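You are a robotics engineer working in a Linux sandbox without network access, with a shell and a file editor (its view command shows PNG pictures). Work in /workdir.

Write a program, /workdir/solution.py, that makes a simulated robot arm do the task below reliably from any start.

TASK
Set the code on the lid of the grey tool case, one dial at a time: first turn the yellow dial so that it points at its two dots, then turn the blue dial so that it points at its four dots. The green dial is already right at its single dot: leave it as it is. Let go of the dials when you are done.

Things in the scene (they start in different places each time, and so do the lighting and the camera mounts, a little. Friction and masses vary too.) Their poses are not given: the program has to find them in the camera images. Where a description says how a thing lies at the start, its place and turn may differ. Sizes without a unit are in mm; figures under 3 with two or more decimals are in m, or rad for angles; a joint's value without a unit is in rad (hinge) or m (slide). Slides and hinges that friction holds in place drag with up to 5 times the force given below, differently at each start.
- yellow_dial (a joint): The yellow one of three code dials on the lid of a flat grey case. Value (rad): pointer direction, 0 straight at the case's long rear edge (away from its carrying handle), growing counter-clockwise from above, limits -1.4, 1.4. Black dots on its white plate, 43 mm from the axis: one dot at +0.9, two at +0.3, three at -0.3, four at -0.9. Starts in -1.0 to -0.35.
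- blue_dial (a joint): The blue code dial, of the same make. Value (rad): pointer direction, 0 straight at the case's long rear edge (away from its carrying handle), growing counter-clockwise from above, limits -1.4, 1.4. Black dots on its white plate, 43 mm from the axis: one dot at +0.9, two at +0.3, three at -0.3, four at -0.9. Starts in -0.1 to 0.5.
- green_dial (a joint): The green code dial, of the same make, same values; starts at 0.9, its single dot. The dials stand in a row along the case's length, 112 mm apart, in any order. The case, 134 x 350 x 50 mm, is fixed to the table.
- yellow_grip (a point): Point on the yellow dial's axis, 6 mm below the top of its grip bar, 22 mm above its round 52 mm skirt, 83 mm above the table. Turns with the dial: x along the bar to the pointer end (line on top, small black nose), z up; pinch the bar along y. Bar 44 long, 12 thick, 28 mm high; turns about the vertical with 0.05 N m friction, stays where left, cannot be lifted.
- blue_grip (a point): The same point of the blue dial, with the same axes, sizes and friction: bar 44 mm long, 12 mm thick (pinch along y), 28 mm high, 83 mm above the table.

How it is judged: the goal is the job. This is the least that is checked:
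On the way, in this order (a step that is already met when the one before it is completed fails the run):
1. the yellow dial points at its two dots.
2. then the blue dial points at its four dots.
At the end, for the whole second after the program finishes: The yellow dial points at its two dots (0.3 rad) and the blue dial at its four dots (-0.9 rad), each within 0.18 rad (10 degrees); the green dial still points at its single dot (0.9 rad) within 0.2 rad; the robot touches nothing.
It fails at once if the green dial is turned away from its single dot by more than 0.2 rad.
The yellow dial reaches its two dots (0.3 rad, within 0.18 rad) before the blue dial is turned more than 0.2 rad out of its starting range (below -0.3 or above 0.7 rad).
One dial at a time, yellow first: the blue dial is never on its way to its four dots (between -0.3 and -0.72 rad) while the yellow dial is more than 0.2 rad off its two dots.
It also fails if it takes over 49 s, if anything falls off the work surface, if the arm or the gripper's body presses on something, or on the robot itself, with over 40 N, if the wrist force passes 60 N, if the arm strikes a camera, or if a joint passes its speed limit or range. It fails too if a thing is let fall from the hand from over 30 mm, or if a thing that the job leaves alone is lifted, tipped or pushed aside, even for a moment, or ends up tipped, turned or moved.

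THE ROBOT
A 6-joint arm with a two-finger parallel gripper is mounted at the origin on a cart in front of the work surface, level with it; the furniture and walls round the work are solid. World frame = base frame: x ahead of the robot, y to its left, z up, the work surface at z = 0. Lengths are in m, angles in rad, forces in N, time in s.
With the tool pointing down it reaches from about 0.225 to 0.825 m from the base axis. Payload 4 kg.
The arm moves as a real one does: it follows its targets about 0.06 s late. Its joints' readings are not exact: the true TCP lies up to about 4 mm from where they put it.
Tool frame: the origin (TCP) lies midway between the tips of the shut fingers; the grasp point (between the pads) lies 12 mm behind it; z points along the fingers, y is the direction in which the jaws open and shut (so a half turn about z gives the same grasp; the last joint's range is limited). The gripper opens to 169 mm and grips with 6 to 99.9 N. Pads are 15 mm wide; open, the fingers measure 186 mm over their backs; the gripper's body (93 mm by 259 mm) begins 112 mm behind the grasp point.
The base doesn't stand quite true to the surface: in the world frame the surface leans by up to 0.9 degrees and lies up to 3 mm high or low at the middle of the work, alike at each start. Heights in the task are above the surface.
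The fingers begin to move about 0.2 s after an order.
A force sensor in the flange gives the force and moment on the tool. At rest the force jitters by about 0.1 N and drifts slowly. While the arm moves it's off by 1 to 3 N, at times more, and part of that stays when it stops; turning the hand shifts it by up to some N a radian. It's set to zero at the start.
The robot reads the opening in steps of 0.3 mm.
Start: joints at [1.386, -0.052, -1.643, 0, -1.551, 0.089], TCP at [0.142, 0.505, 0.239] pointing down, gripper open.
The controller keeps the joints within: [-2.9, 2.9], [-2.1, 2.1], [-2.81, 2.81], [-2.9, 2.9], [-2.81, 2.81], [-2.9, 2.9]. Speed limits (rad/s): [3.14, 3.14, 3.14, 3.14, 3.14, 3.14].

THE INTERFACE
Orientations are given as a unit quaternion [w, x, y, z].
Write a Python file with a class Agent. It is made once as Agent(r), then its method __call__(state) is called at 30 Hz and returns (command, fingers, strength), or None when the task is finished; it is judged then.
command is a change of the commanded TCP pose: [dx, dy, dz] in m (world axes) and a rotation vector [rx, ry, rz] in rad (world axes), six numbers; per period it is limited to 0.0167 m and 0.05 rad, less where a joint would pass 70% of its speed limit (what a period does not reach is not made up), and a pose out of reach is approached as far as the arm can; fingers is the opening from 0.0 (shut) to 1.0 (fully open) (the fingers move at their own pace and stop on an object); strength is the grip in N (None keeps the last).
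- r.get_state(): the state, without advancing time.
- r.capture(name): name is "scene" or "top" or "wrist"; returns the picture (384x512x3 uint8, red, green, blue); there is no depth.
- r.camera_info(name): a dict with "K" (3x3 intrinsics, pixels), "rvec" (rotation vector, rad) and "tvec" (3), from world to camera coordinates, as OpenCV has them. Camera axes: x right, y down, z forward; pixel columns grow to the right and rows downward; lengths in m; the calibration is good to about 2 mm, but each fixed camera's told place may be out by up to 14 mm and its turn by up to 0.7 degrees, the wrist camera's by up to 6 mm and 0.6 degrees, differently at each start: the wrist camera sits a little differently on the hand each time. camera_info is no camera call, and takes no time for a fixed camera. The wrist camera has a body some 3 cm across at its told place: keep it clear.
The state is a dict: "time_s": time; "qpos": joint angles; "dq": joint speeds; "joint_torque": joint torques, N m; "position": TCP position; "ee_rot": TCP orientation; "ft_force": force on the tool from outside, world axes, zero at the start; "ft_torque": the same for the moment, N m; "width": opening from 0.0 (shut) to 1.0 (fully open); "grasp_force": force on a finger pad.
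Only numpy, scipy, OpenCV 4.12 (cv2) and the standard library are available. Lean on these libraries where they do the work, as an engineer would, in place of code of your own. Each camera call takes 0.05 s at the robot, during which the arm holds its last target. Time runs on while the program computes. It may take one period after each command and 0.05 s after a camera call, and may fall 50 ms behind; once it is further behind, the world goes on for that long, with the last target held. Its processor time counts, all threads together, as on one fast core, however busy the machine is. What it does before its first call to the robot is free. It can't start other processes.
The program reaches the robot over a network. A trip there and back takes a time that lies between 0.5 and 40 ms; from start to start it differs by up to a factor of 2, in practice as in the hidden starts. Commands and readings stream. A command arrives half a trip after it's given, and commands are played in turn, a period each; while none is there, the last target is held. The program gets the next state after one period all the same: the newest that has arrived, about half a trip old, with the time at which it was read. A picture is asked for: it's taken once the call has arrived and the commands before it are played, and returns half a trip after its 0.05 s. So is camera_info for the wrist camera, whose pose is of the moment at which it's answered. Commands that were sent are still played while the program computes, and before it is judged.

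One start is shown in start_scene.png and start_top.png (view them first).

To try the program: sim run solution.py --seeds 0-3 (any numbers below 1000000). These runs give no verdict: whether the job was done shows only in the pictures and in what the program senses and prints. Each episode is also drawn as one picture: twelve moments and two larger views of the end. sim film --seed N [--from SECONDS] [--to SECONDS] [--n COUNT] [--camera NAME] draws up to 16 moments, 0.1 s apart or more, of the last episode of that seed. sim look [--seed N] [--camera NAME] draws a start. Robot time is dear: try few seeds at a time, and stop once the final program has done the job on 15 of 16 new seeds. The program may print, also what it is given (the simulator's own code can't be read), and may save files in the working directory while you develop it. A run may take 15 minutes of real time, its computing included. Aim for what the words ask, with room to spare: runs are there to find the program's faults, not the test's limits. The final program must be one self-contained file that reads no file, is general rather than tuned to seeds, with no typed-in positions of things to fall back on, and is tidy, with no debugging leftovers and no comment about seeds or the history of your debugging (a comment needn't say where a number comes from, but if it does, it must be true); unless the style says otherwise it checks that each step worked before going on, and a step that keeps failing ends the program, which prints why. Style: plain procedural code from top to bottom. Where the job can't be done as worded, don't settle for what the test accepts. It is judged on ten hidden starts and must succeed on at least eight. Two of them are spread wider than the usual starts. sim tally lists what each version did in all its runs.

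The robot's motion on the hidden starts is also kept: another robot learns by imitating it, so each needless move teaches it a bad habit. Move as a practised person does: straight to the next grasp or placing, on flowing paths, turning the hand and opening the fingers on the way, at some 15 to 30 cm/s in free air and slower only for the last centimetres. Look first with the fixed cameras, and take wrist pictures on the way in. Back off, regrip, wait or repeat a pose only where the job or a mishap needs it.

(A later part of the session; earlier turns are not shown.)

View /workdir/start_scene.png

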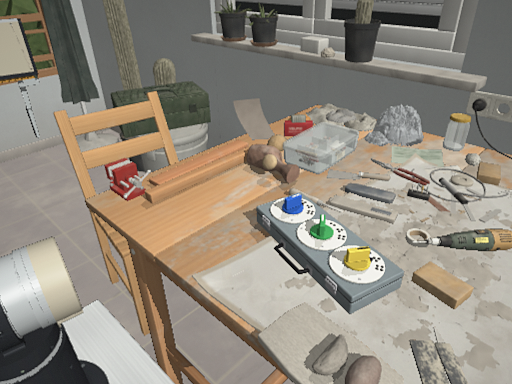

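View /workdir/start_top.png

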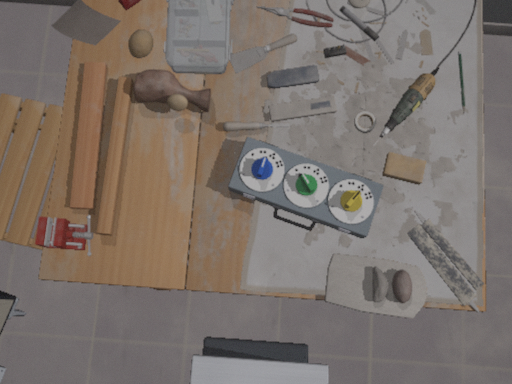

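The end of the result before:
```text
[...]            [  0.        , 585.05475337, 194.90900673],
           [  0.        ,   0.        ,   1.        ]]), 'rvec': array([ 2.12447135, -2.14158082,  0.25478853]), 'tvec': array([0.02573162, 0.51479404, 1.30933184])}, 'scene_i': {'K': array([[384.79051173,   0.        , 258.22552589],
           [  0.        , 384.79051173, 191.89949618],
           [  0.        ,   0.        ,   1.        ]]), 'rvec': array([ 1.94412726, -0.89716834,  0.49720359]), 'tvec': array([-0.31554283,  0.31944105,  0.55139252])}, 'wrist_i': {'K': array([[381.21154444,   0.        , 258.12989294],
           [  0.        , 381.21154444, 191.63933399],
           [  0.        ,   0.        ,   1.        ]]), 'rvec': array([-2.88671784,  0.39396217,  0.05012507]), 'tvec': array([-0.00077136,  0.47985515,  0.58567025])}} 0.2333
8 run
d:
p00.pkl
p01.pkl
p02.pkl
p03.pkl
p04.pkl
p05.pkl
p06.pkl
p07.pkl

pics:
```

```bash
cd /workdir; cat > v.py <<'E'
import pickle,cv2,numpy as np,glob
from scipy.spatial.transform import Rotation as R
D=[pickle.load(open(f,'rb')) for f in sorted(glob.glob('d/p*.pkl'))]
for n in ('top','scene'):
    im=np.vstack([np.hstack([d[n] for d in D[i:i+3]]+[D[0]['wrist']]*(3-len(D[i:i+3]))) for i in (0,3,6)])
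    cv2.imwrite(n+'.png',im[...,::-1])
d=D[0]
for n in('top','scene','wrist'):
    i=d[n+'_i'];Rc=R.from_rotvec(i['rvec']).as_matrix();c=-Rc.T@i['tvec'];print(n,c,Rc)
Re=R.from_quat(d['st']['ee_rot'],scalar_first=True).as_matrix()
print(Re,Re.T@(c-d['st']['position']),Re.T@Rc.T)
E
python3 v.py
```

View /workdir/top.png

View /workdir/scene.png

```text
top [0.25357462 0.05864332 1.41602529] [[ 0.01922744 -0.9996561   0.01783207]
 [-0.98157689 -0.02226479 -0.1897659 ]
 [ 0.19009766 -0.01385484 -0.98166742]]
scene [-0.00516221 -0.44301092  0.56369052] [[ 0.71496335 -0.69853177  0.02967795]
 [-0.35563445 -0.39989049 -0.84475543]
 [ 0.60195643  0.59341467 -0.534329  ]]
wrist [0.16334272 0.57822123 0.46070293] [[ 0.96332934 -0.2683036  -0.0031254 ]
 [-0.26053783 -0.93810509  0.22820795]
 [-0.06416097 -0.21902513 -0.9736074 ]]
[[ 0.2685815   0.96324821 -0.00410739]
 [ 0.96324832 -0.26859471 -0.00309043]
 [-0.00408008 -0.0031264  -0.99998679]] [ 0.07658126  0.00236862 -0.2238359 ] [[ 3.02190774e-04 -9.74534908e-01 -2.24235641e-01]
 [ 9.99999954e-01  2.93993378e-04  6.99440561e-05]
 [-2.23913065e-06 -2.24235652e-01  9.74534952e-01]]
```

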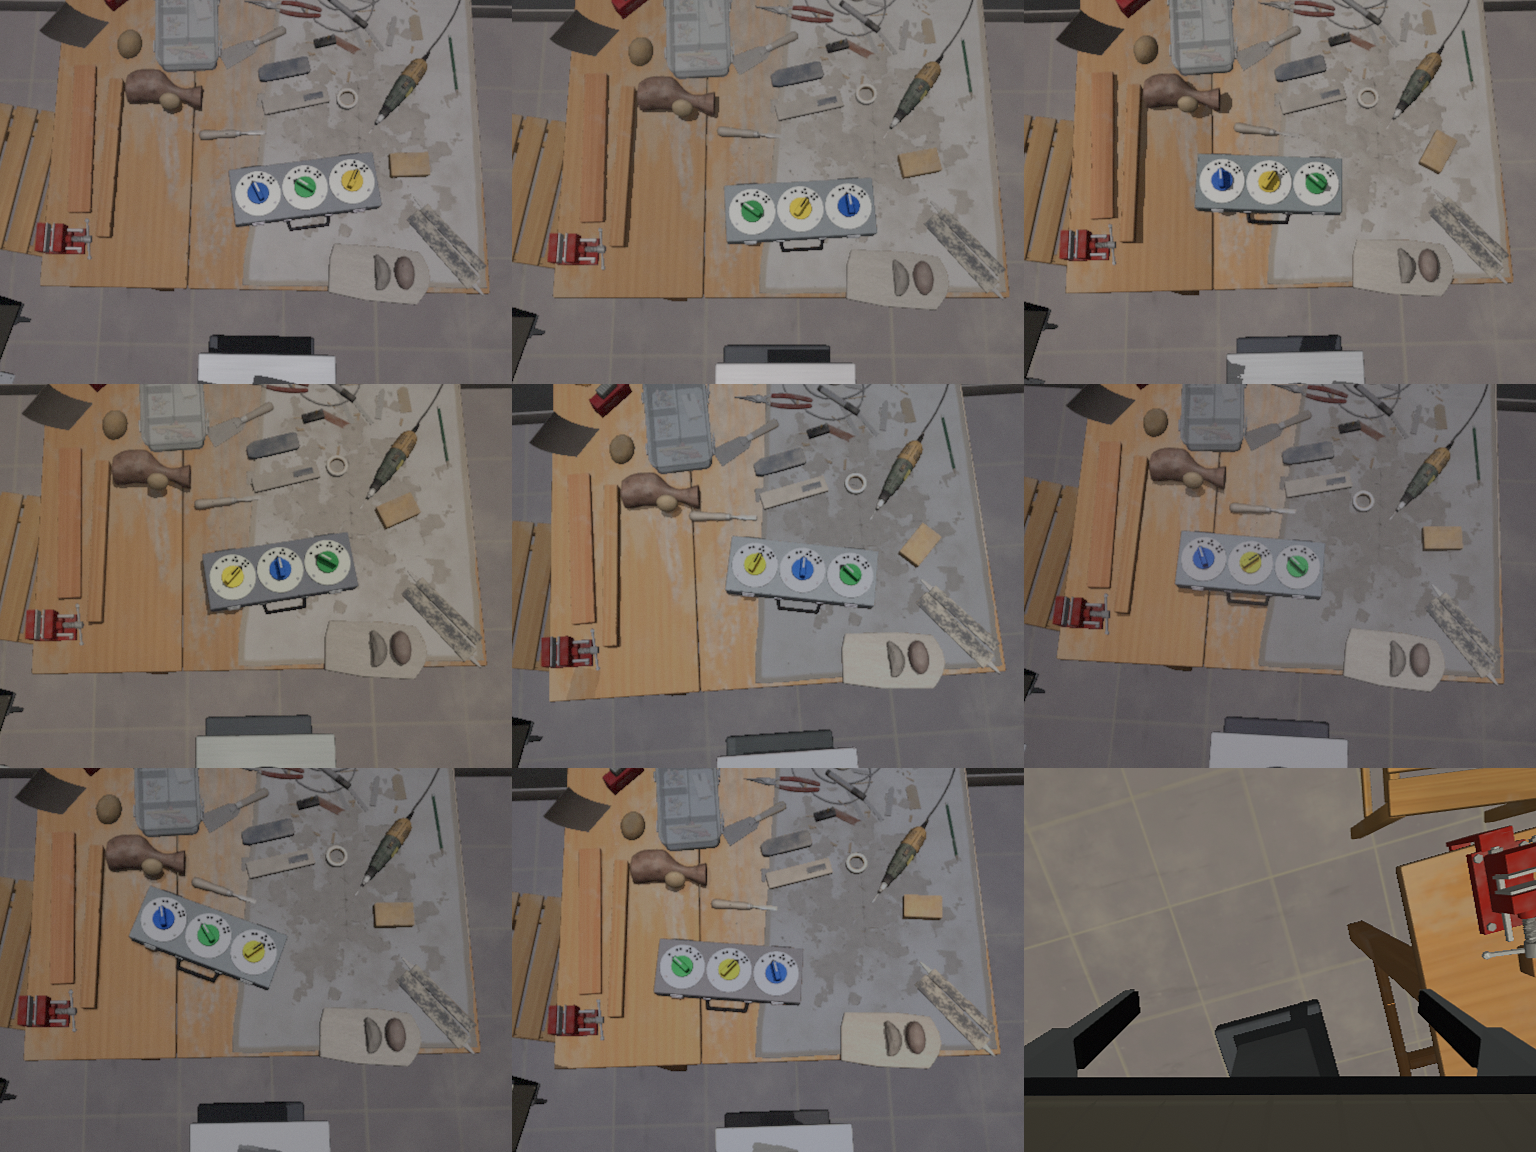

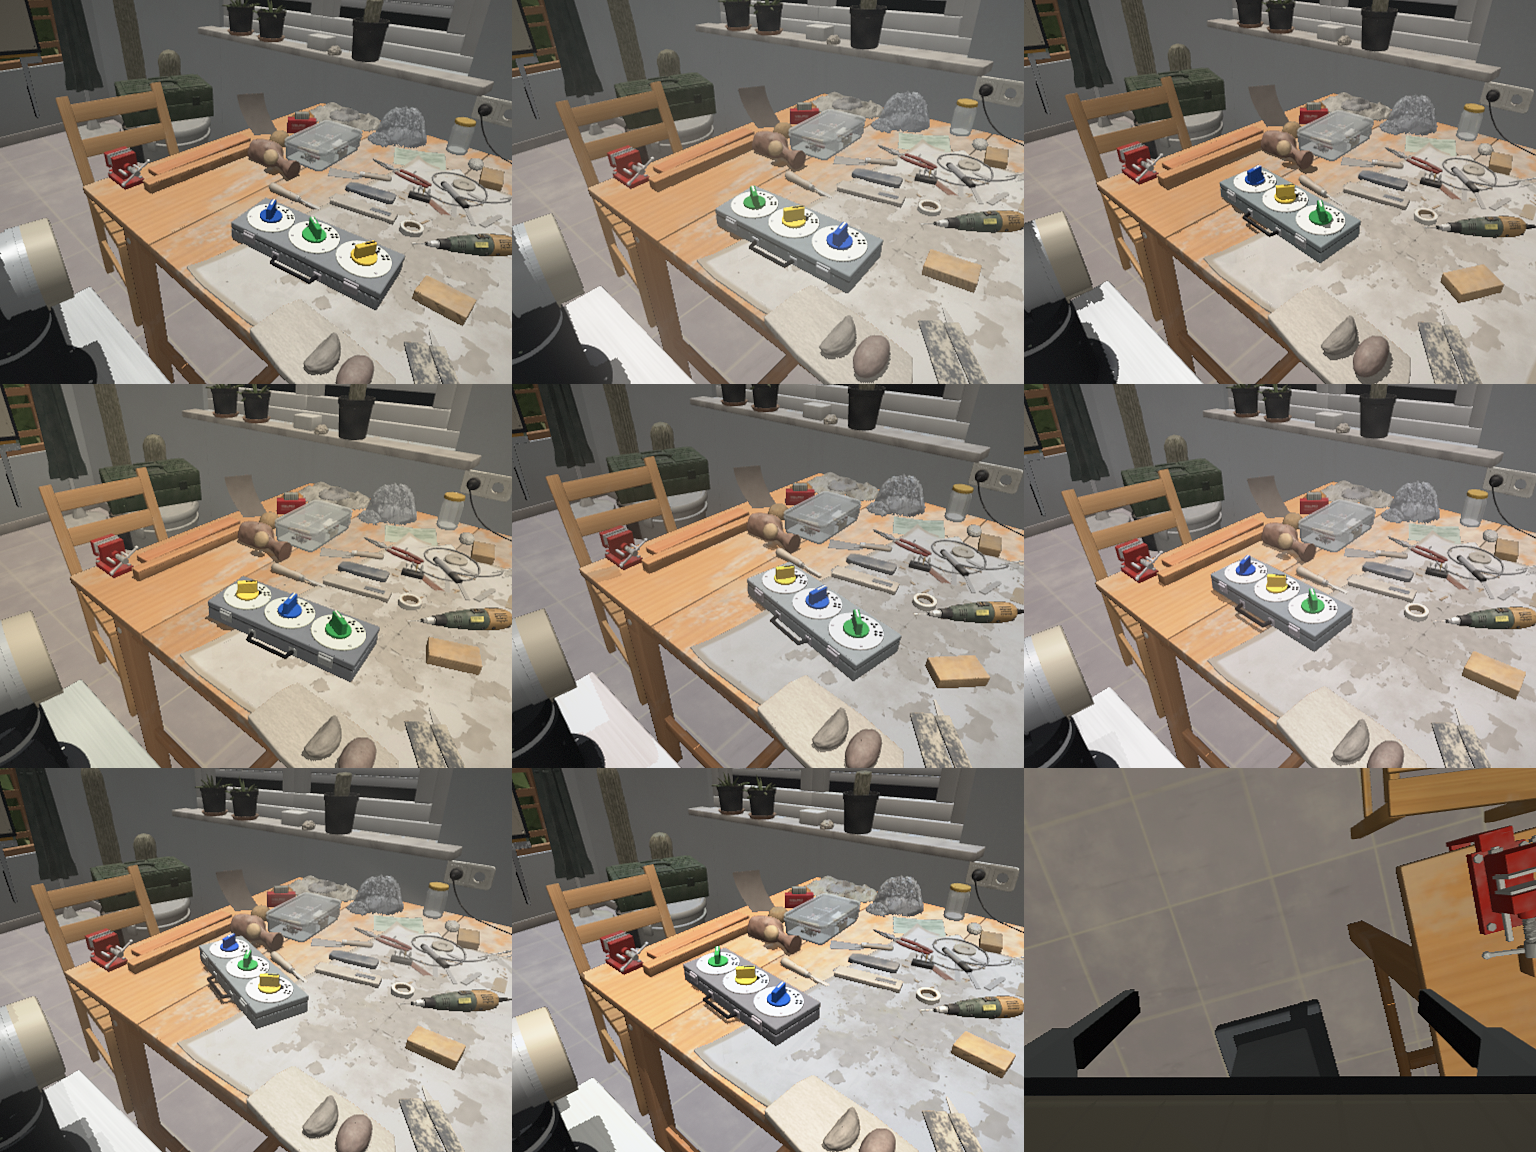

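```bash
cd /workdir; cat > v2.py <<'E'
import pickle,cv2,numpy as np,glob
D=[pickle.load(open(f,'rb')) for f in sorted(glob.glob('d/p*.pkl'))]
cs=[(305,188),(289,208),(245,183),(280,186),(290,186),(226,177),(208,166),(217,202)]
o=[]
for d,(u,v) in zip(D,cs):
    o.append(cv2.resize(d['top'][v-45:v+45,u-85:u+85],None,fx=4,fy=4,interpolation=cv2.INTER_CUBIC))
cv2.imwrite('z.png',np.vstack([np.hstack(o[i:i+2]) for i in (0,2,4,6)])[...,::-1])
E
python3 v2.py
```

View /workdir/z.png

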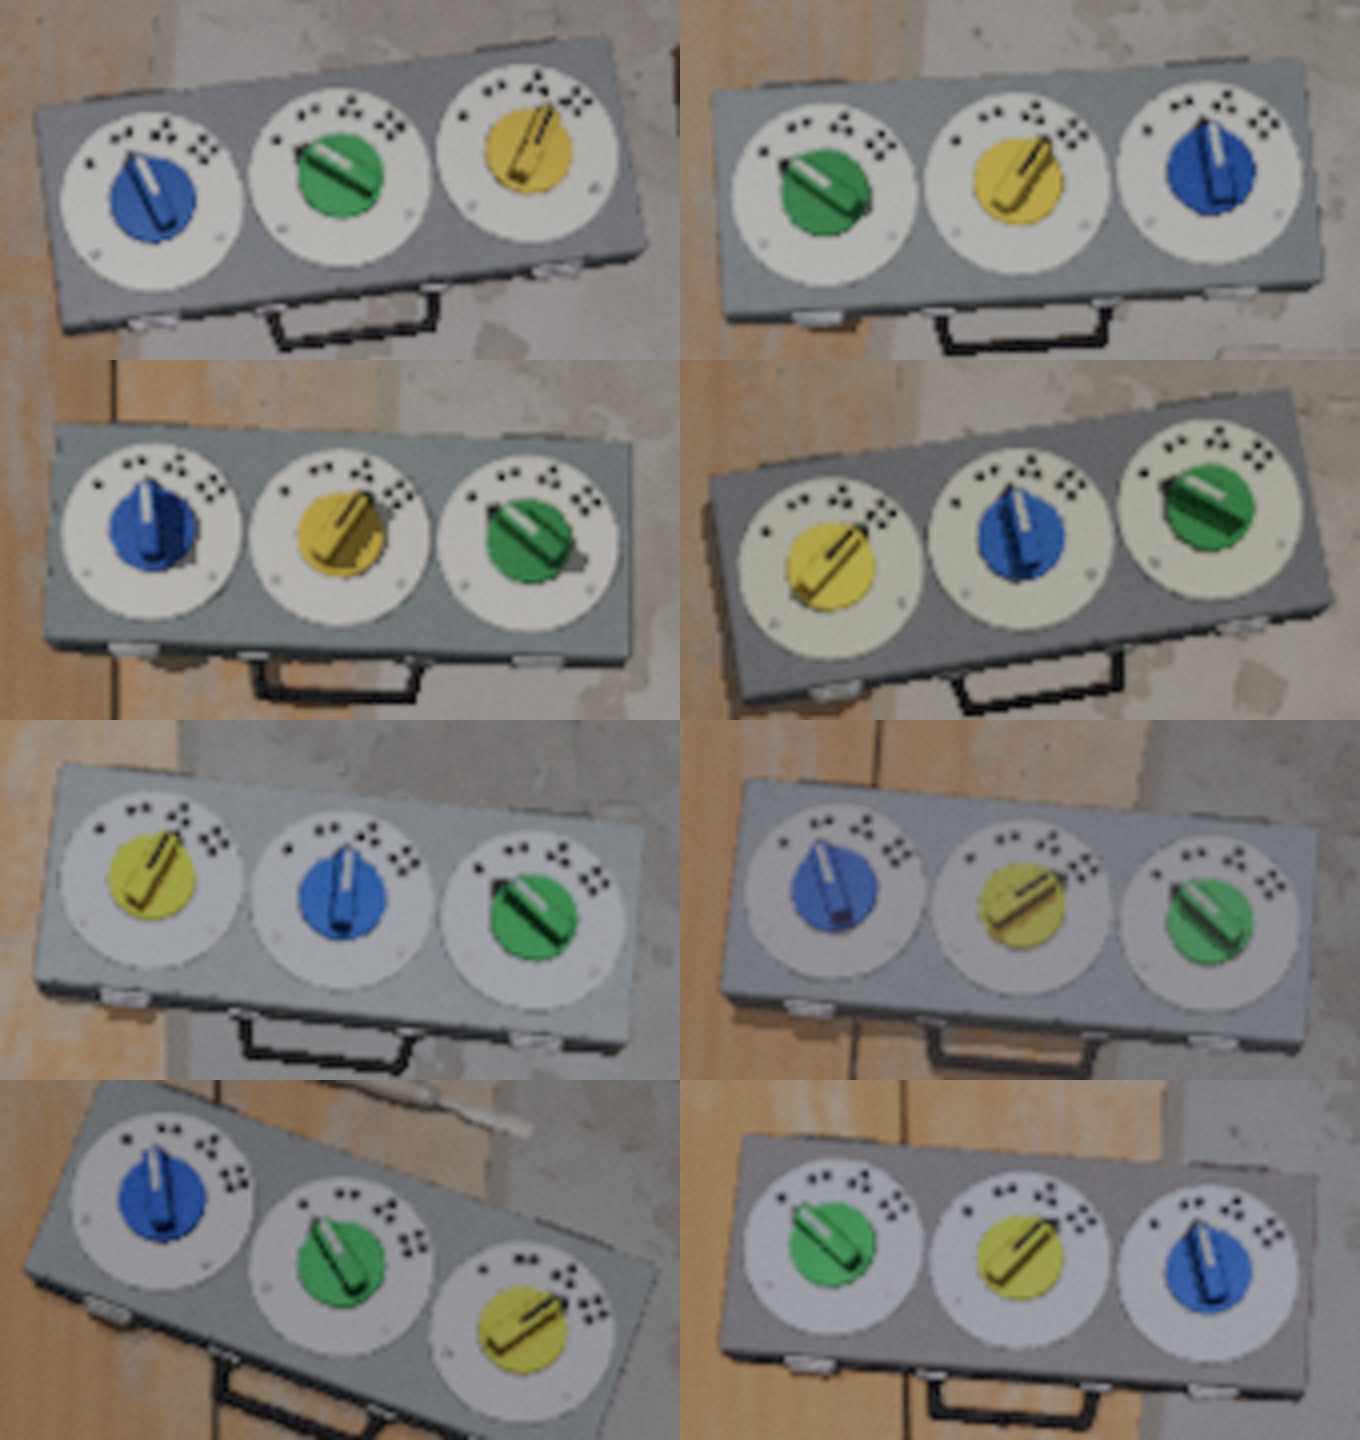

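```bash
cd /workdir; cat > v3.py <<'E'
import pickle,cv2,numpy as np,glob
D=[pickle.load(open(f,'rb')) for f in sorted(glob.glob('d/p*.pkl'))]
o=[cv2.resize(d['wrist'][195:335],None,fx=1.6,fy=1.6,interpolation=cv2.INTER_CUBIC) for d in D]
cv2.imwrite('z.png',np.vstack([np.hstack(o[i:i+2]) for i in (0,2,4,6)])[...,::-1])
E
python3 v3.py
```

View /workdir/z.png

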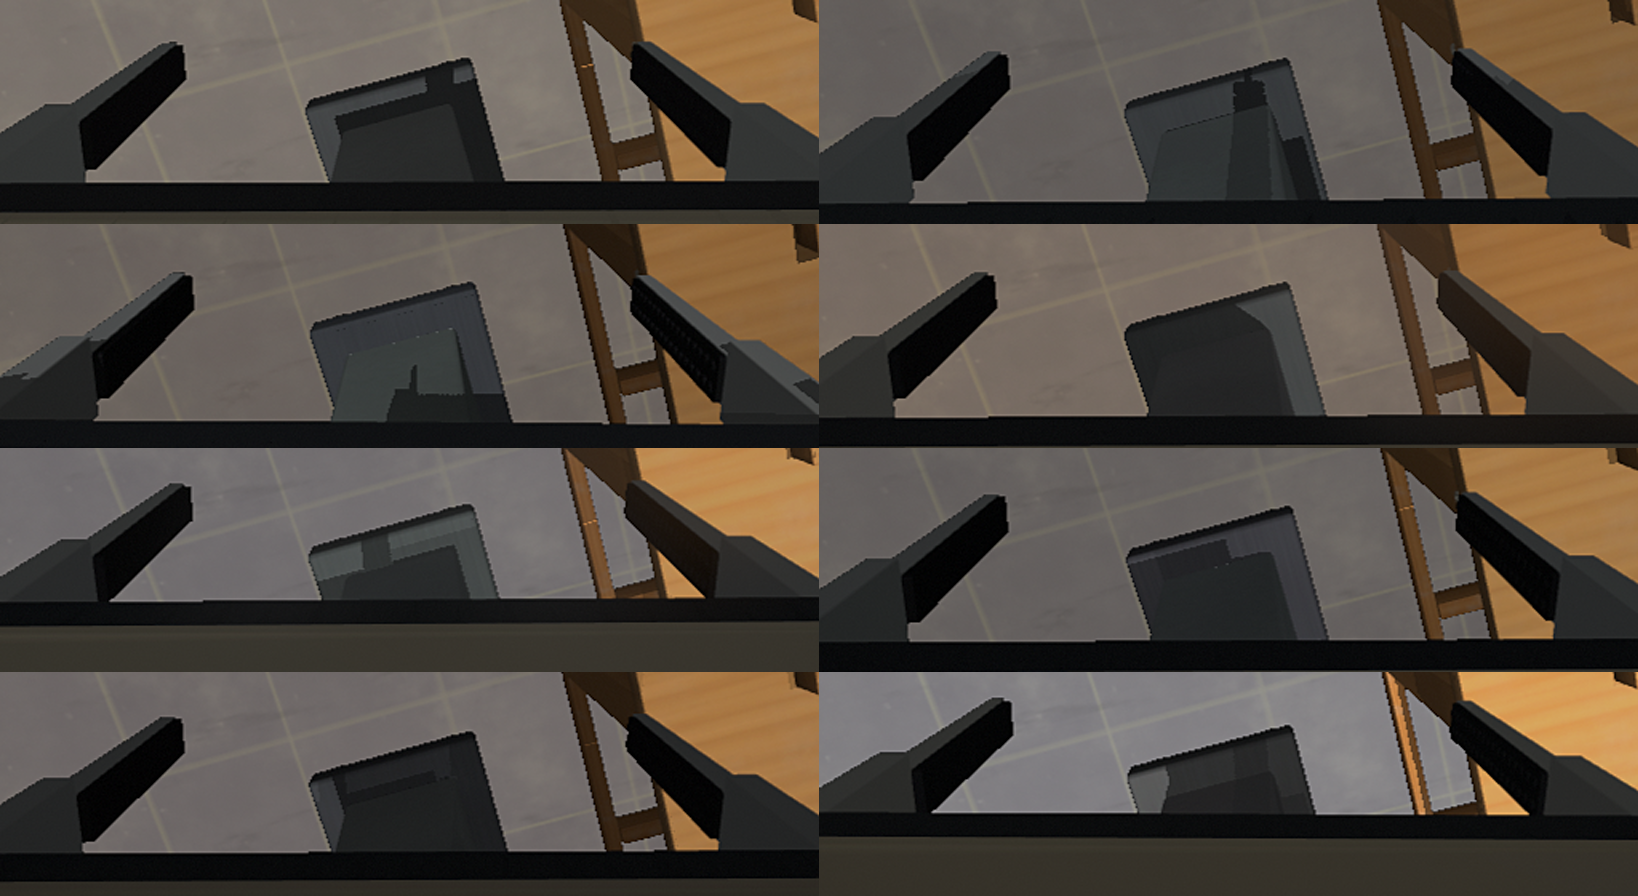

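```bash
cd /workdir; cat > rough.py <<'E'
import numpy as np, cv2, pickle, os, itertools
from scipy.spatial.transform import Rotation as R
HUE={'yellow':(20,36),'green':(50,85),'blue':(98,122)}
def back(i,uv,z):
    Rc=R.from_rotvec(i['rvec']).as_matrix();c=-Rc.T@i['tvec']
    d=Rc.T@np.linalg.inv(i['K'])@np.r_[uv,1];return c+d*(z-c[2])/d[2]
def find(im,i):
    h=cv2.cvtColor(im,cv2.COLOR_RGB2HSV);o={}
    for n,(a,b) in HUE.items():
        m=cv2.inRange(h,(a,100,30),(b,255,255))
        k,l,s,c=cv2.connectedComponentsWithStats(m)
        j=1+np.argmax(s[1:,4]);o[n]=back(i,c[j],0.068)
    return o
def tool(y): return R.from_euler('z',y)*R.from_euler('x',np.pi)
class Agent:
    def __init__(s,r):
        s.r=r;s.st=r.get_state();s.g=s.run();s.p=s.st['position'].copy();s.R=R.from_quat(s.st['ee_rot'],scalar_first=True)
        s.log=[];s.pics=[]
    def __call__(s,st):
        s.st=st;s.log.append((st,s.p.copy(),s.R.as_quat()));return next(s.g,None)
    def move(s,p,y,T,w,f=None):
        p0=s.p.copy();R0=s.R;rv=(tool(y)*R0.inv()).as_rotvec();n=int(T*30)
        for k in range(1,n+1):
            u=k/n;u=u**3*(10-15*u+6*u*u);q=p0+(p-p0)*u;Rn=R.from_rotvec(rv*u)*R0
            c=np.r_[q-s.p,(Rn*s.R.inv()).as_rotvec()];s.p=q;s.R=Rn
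            yield c,w,f
    def pic(s):
        t0=s.r.get_state();im=s.r.capture('wrist');t1=s.r.get_state();i=s.r.camera_info('wrist');t2=s.r.get_state()
        print(t0['time_s'],t1['time_s'],t2['time_s'],t2['position']-s.p)
        s.pics.append((im,i,t2))
    def run(s):
        top=s.r.capture('top');ti=s.r.camera_info('top');o=find(top,ti);print(o)
        a=sorted(o.values(),key=lambda p:p[1]);d=a[2]-a[0];yaw=np.arctan2(d[1],d[0])-np.pi/2
        w=.05/.169
        for n,an in(('yellow',-.7),('blue',.2)):
            P=o[n].copy();P[2]=.17
            yield from s.move(P,yaw+an,3 if n=='yellow' else 1.5,w)
            for z in(.17,.13,.11):
                P[2]=z
                yield from s.move(P,yaw+an,.5,w)
                yield from s.move(P,yaw+an,.3,w)
                s.pic()
        pickle.dump((top,ti,s.pics,s.log),open('d/r%02d.pkl'%len([f for f in os.listdir('d') if f[0]=='r']),'wb'))
E
sim run rough.py --seeds 2-5; cat > v4.py <<'E'
import pickle,cv2,numpy as np,glob
D=[pickle.load(open(f,'rb')) for f in sorted(glob.glob('d/r*.pkl'))]
cv2.imwrite('z.png',np.vstack([np.hstack([d[2][k][0] for k in(0,1,5)]) for d in D])[...,::-1])
E
python3 v4.py
```

View /workdir/z.png

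```text
seed 2: ran (11.36 s)
  peaks (forces smoothed over 0.04 s; joint_speed as a share of its limit): {'wrist_N': 2.0, 'joint_speed': 0.29}
  printed:
    {'yellow': array([0.55714901, 0.05401047, 0.068     ]), 'green': array([ 0.54914501, -0.05781261,  0.068     ]), 'blue': array([0.56285475, 0.16594972, 0.068     ])}
    3.8667 3.95 3.9833 [0.00230498 0.00094036 0.00130399]
    4.7833 4.8667 4.9 [0.00231815 0.00095832 0.00088541]
    5.7 5.7833 5.8167 [0.00225778 0.00096275 0.00124532]
    8.1167 8.1917 8.225 [0.00236155 0.00086448 0.00129335]
    9.025 9.1 9.1333 [0.00219547 0.00110276 0.00081365]
    9.9333 10.0083 10.0417 [0.0022079  0.00112314 0.00123899]
seed 3: ran (11.32 s)
  peaks (forces smoothed over 0.04 s; joint_speed as a share of its limit): {'wrist_N': 2.04, 'joint_speed': 0.42}
  printed:
    {'yellow': array([ 0.55572423, -0.20595813,  0.068     ]), 'green': array([ 0.53666453, -0.09461497,  0.068     ]), 'blue': array([0.51980619, 0.01655258, 0.068     ])}
    3.8667 3.9417 3.975 [-0.00095894  0.00476684  0.0016083 ]
    4.775 4.8583 4.8833 [8.86021085e-05 4.50520327e-03 1.14925006e-03]
    5.6833 5.7583 5.7917 [0.00020396 0.00458901 0.0015893 ]
    8.0917 8.175 8.2 [-0.00013476  0.00430778  0.0011578 ]
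    9.0 9.075 9.1083 [0.00027045 0.00470496 0.00171287]
    9.9083 9.9917 10.0167 [0.00012338 0.00469252 0.00127648]
seed 4: ran (11.32 s)
  peaks (forces smoothed over 0.04 s; joint_speed as a share of its limit): {'wrist_N': 1.99, 'joint_speed': 0.44}
  printed:
    {'yellow': array([0.56521176, 0.04687514, 0.068     ]), 'green': array([ 0.523718 , -0.1694618,  0.068    ]), 'blue': array([ 0.54437882, -0.0609912 ,  0.068     ])}
    3.8667 3.95 3.975 [0.00226734 0.00104086 0.00128067]
    4.775 4.85 4.8833 [0.00229804 0.0009449  0.0008756 ]
    5.6833 5.7667 5.7917 [0.00225576 0.00095495 0.00124418]
    8.0917 8.1667 8.2 [0.00235808 0.00099803 0.00132272]
    9.0 9.0833 9.1083 [0.00232639 0.00109572 0.00140331]
    9.9083 9.9917 10.0167 [0.00218966 0.00110927 0.00092531]
seed 5: ran (11.32 s)
  peaks (forces smoothed over 0.04 s; joint_speed as a share of its limit): {'wrist_N': 2.0, 'joint_speed': 0.44}
  printed:
    {'yellow': array([0.5109008 , 0.11468665, 0.068     ]), 'green': array([0.52274711, 0.22403885, 0.068     ]), 'blue': array([0.49821958, 0.00502629, 0.068     ])}
    3.8667 3.95 3.975 [0.0019892  0.00097372 0.00132911]
    4.775 4.8583 4.8833 [0.00225505 0.00100925 0.00093196]
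    5.6833 5.7667 5.7917 [0.0022465  0.00102338 0.00121704]
    8.0917 8.175 8.2 [0.0023635  0.00093901 0.00131938]
    9.0 9.075 9.1083 [0.00232489 0.0010326  0.00137955]
    9.9083 9.9833 10.0167 [0.0021844  0.00102943 0.00096241]
seed 2 drawn, picture: /workdir/pics/film_12_2.png
seed 3 drawn, picture: /workdir/pics/film_12_3.png
seed 4 drawn, picture: /workdir/pics/film_12_4.png
seed 5 drawn, picture: /workdir/pics/film_12_5.png
4 run
```

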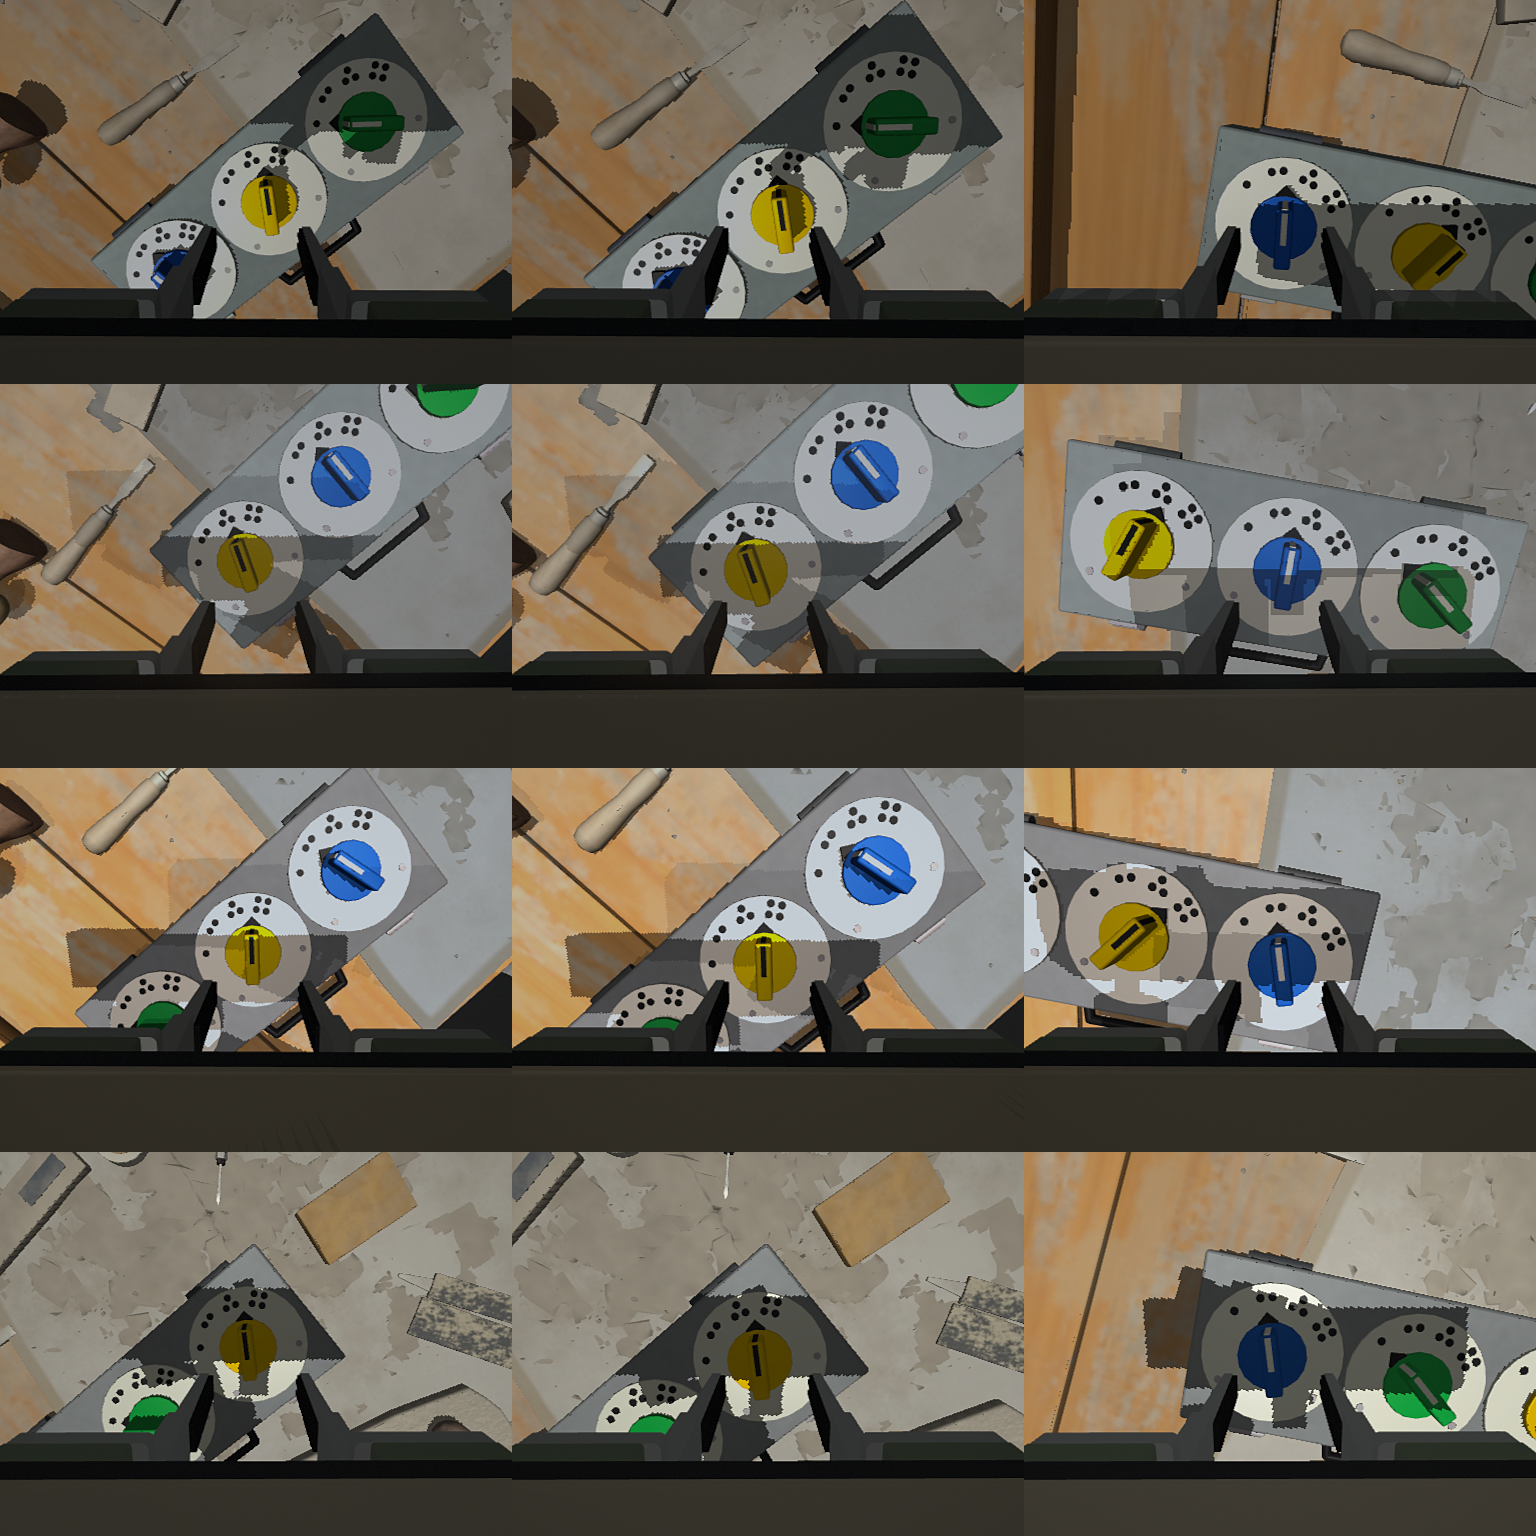

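```bash
cd /workdir; cat > v5.py <<'E'
import pickle,cv2,numpy as np,glob
from rough import *
D=[pickle.load(open(f,'rb')) for f in sorted(glob.glob('d/r*.pkl'))]
o=[]
for d in D:
  row=[]
  for k in(1,4):
    im,i,st=d[2][k];p=st['position']
    u,v=np.round(cv2.projectPoints(np.array([[p[0],p[1],.06]]),i['rvec'],i['tvec'],i['K'])[0].ravel()).astype(int)
    row.append(cv2.resize(im[v-80:v+110,u-95:u+95],None,fx=4,fy=4,interpolation=cv2.INTER_CUBIC))
    Rc=R.from_rotvec(i['rvec']).as_matrix();c=-Rc.T@i['tvec'];Re=R.from_quat(st['ee_rot'],scalar_first=True).as_matrix()
    print(Re.T@(c-p),R.from_matrix(Re.T@Rc.T).as_rotvec(),st['width']*169,st['ft_force'],Re[:,2])
  o.append(np.hstack(row))
cv2.imwrite('z.png',np.vstack([o[0],o[1]])[...,::-1])
E
python3 v5.py
```

View /workdir/z.png

```text
Traceback (most recent call last):
  File "/workdir/v5.py", line 9, in <module>
    u,v=np.round(cv2.projectPoints(np.array([[p[0],p[1],.06]]),i['rvec'],i['tvec'],i['K'])[0].ravel()).astype(int)
                 ~~~~~~~~~~~~~~~~~^^^^^^^^^^^^^^^^^^^^^^^^^^^^^^^^^^^^^^^^^^^^^^^^^^^^^^^^
cv2.error: OpenCV(4.12.0) :-1: error: (-5:Bad argument) in function 'projectPoints'
> Overload resolution failed:
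>  - projectPoints() missing required argument 'distCoeffs' (pos 5)
>  - projectPoints() missing required argument 'distCoeffs' (pos 5)
```

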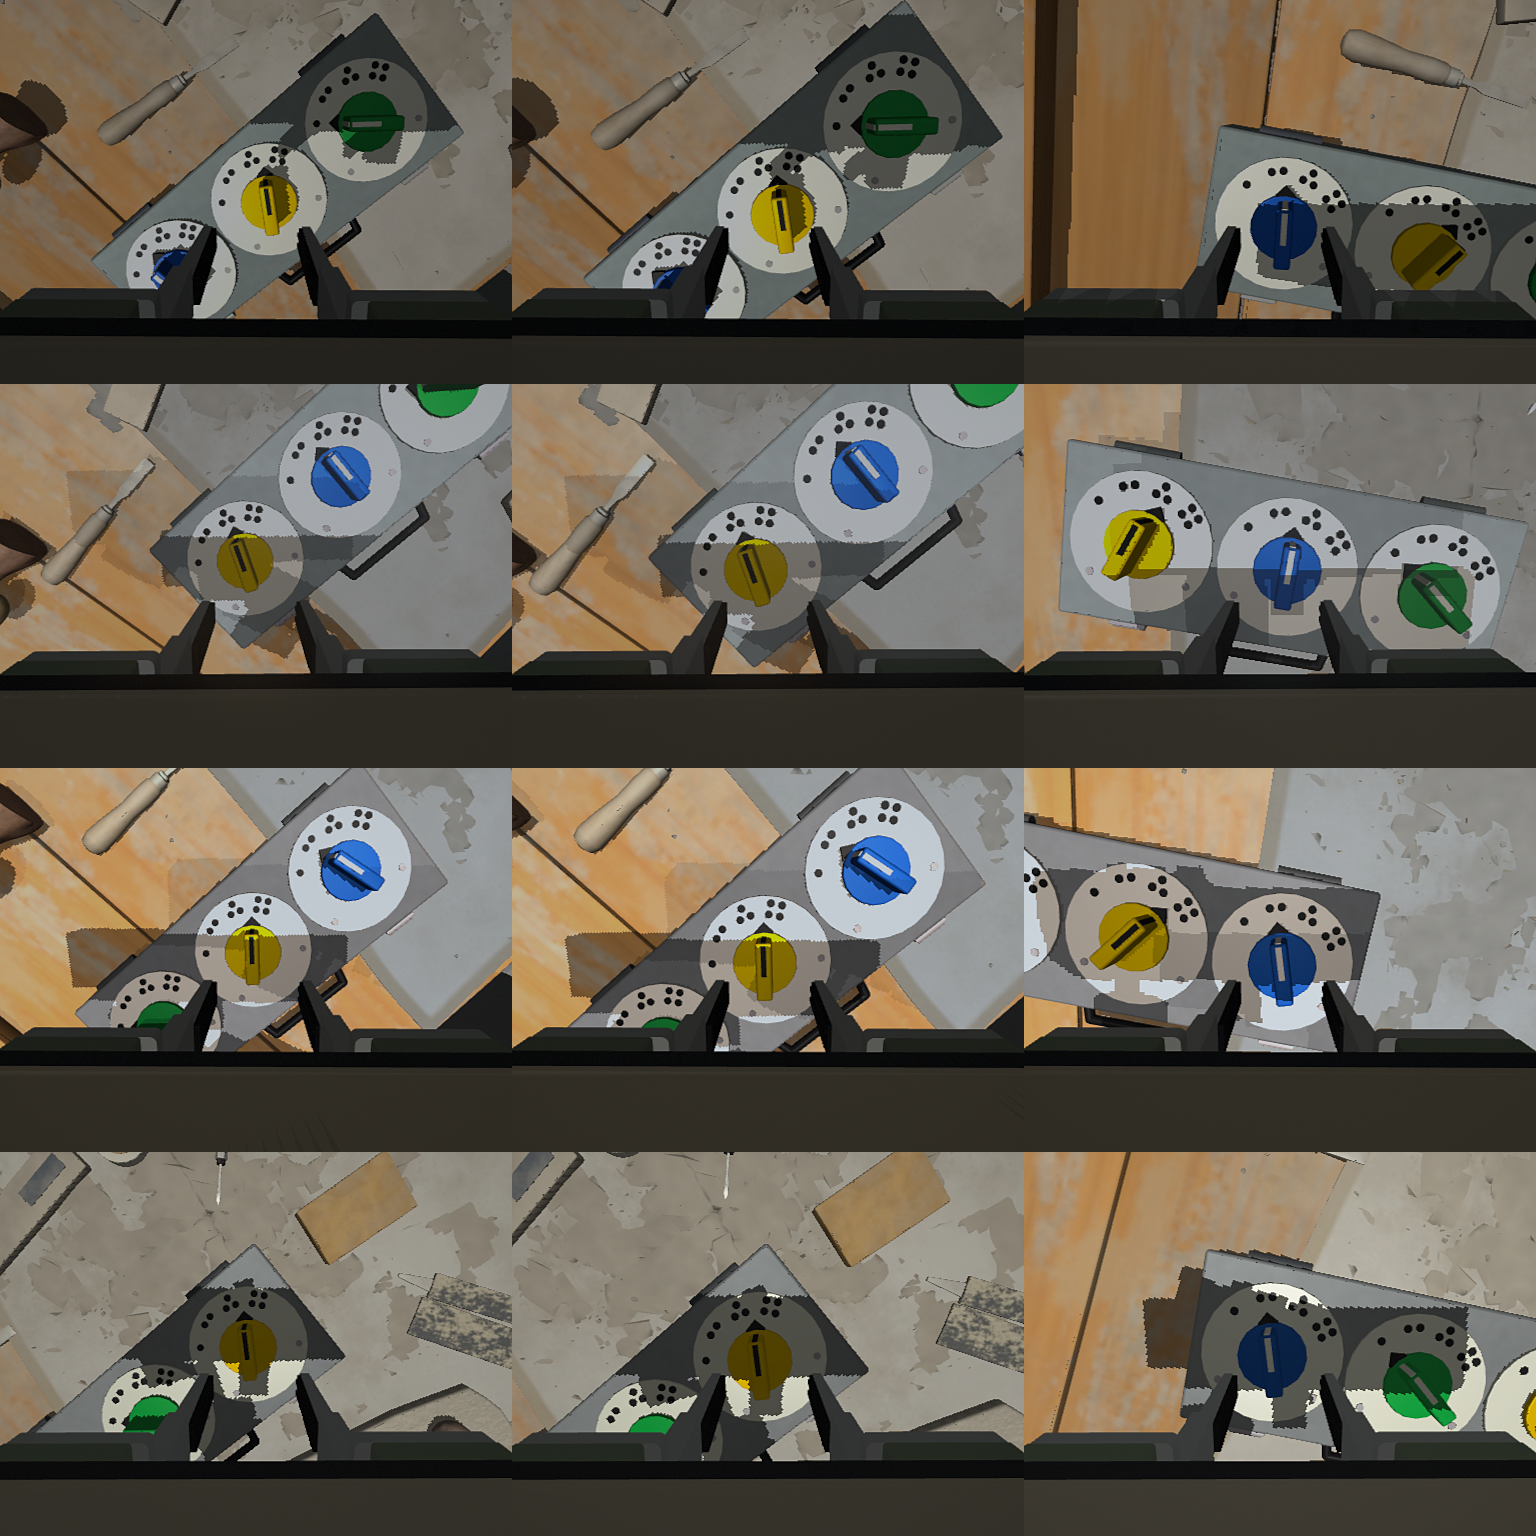

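```bash
cd /workdir; sed -i "s/i\['K'\])\[0\]/i['K'],None)[0]/" v5.py; python3 v5.py
```

View /workdir/z.png

```text
[ 0.07658216  0.0023636  -0.22383316] [-0.17757894 -0.17752449  1.56319102] 49.89638041163946 [-2.94312554 -0.2023453   0.58270506] [ 7.20551549e-05 -5.33514734e-03 -9.99985765e-01]
[ 0.07658175  0.00236312 -0.223832  ] [-0.17758158 -0.17752655  1.56319053] 49.89638041163946 [-1.33452813 -1.44666745  0.01900067] [ 0.00349347 -0.00270786 -0.99999023]
[ 0.07658382  0.00236562 -0.22382871] [-0.17758577 -0.17752206  1.56318263] 49.89638041163946 [3.2762006  5.76937183 0.23973558] [-6.50631528e-04 -5.37271738e-03 -9.99985355e-01]
[ 0.07658396  0.00236526 -0.22383015] [-0.17758089 -0.17752783  1.56319107] 49.89638041163946 [0.6407587  4.18827431 0.31225055] [ 0.00417588 -0.00284899 -0.99998722]
[ 0.07658155  0.00236486 -0.22383185] [-0.17758116 -0.177526    1.56319065] 49.89638041163946 [ 4.04634035 -3.52107973  0.43124654] [-2.86014929e-04 -5.32237999e-03 -9.99985795e-01]
[ 0.07658199  0.00236403 -0.22383226] [-0.17758087 -0.1775248   1.56318874] 49.89638041163946 [ 3.19608398 -0.86865844  0.52409388] [ 0.00435202 -0.0025268  -0.99998734]
[ 0.07658414  0.0023674  -0.22383273] [-0.17757856 -0.17752392  1.56319335] 49.89638041163946 [-0.73095923 -2.44314601  0.26494025] [ 7.82622440e-04 -4.45982027e-03 -9.99989749e-01]
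[ 0.07658334  0.00236572 -0.22382794] [-0.17758527 -0.17752978  1.56318739] 49.89638041163946 [ 0.15407472 -0.7505296  -0.21581898] [ 0.00494067 -0.00116714 -0.99998711]
```

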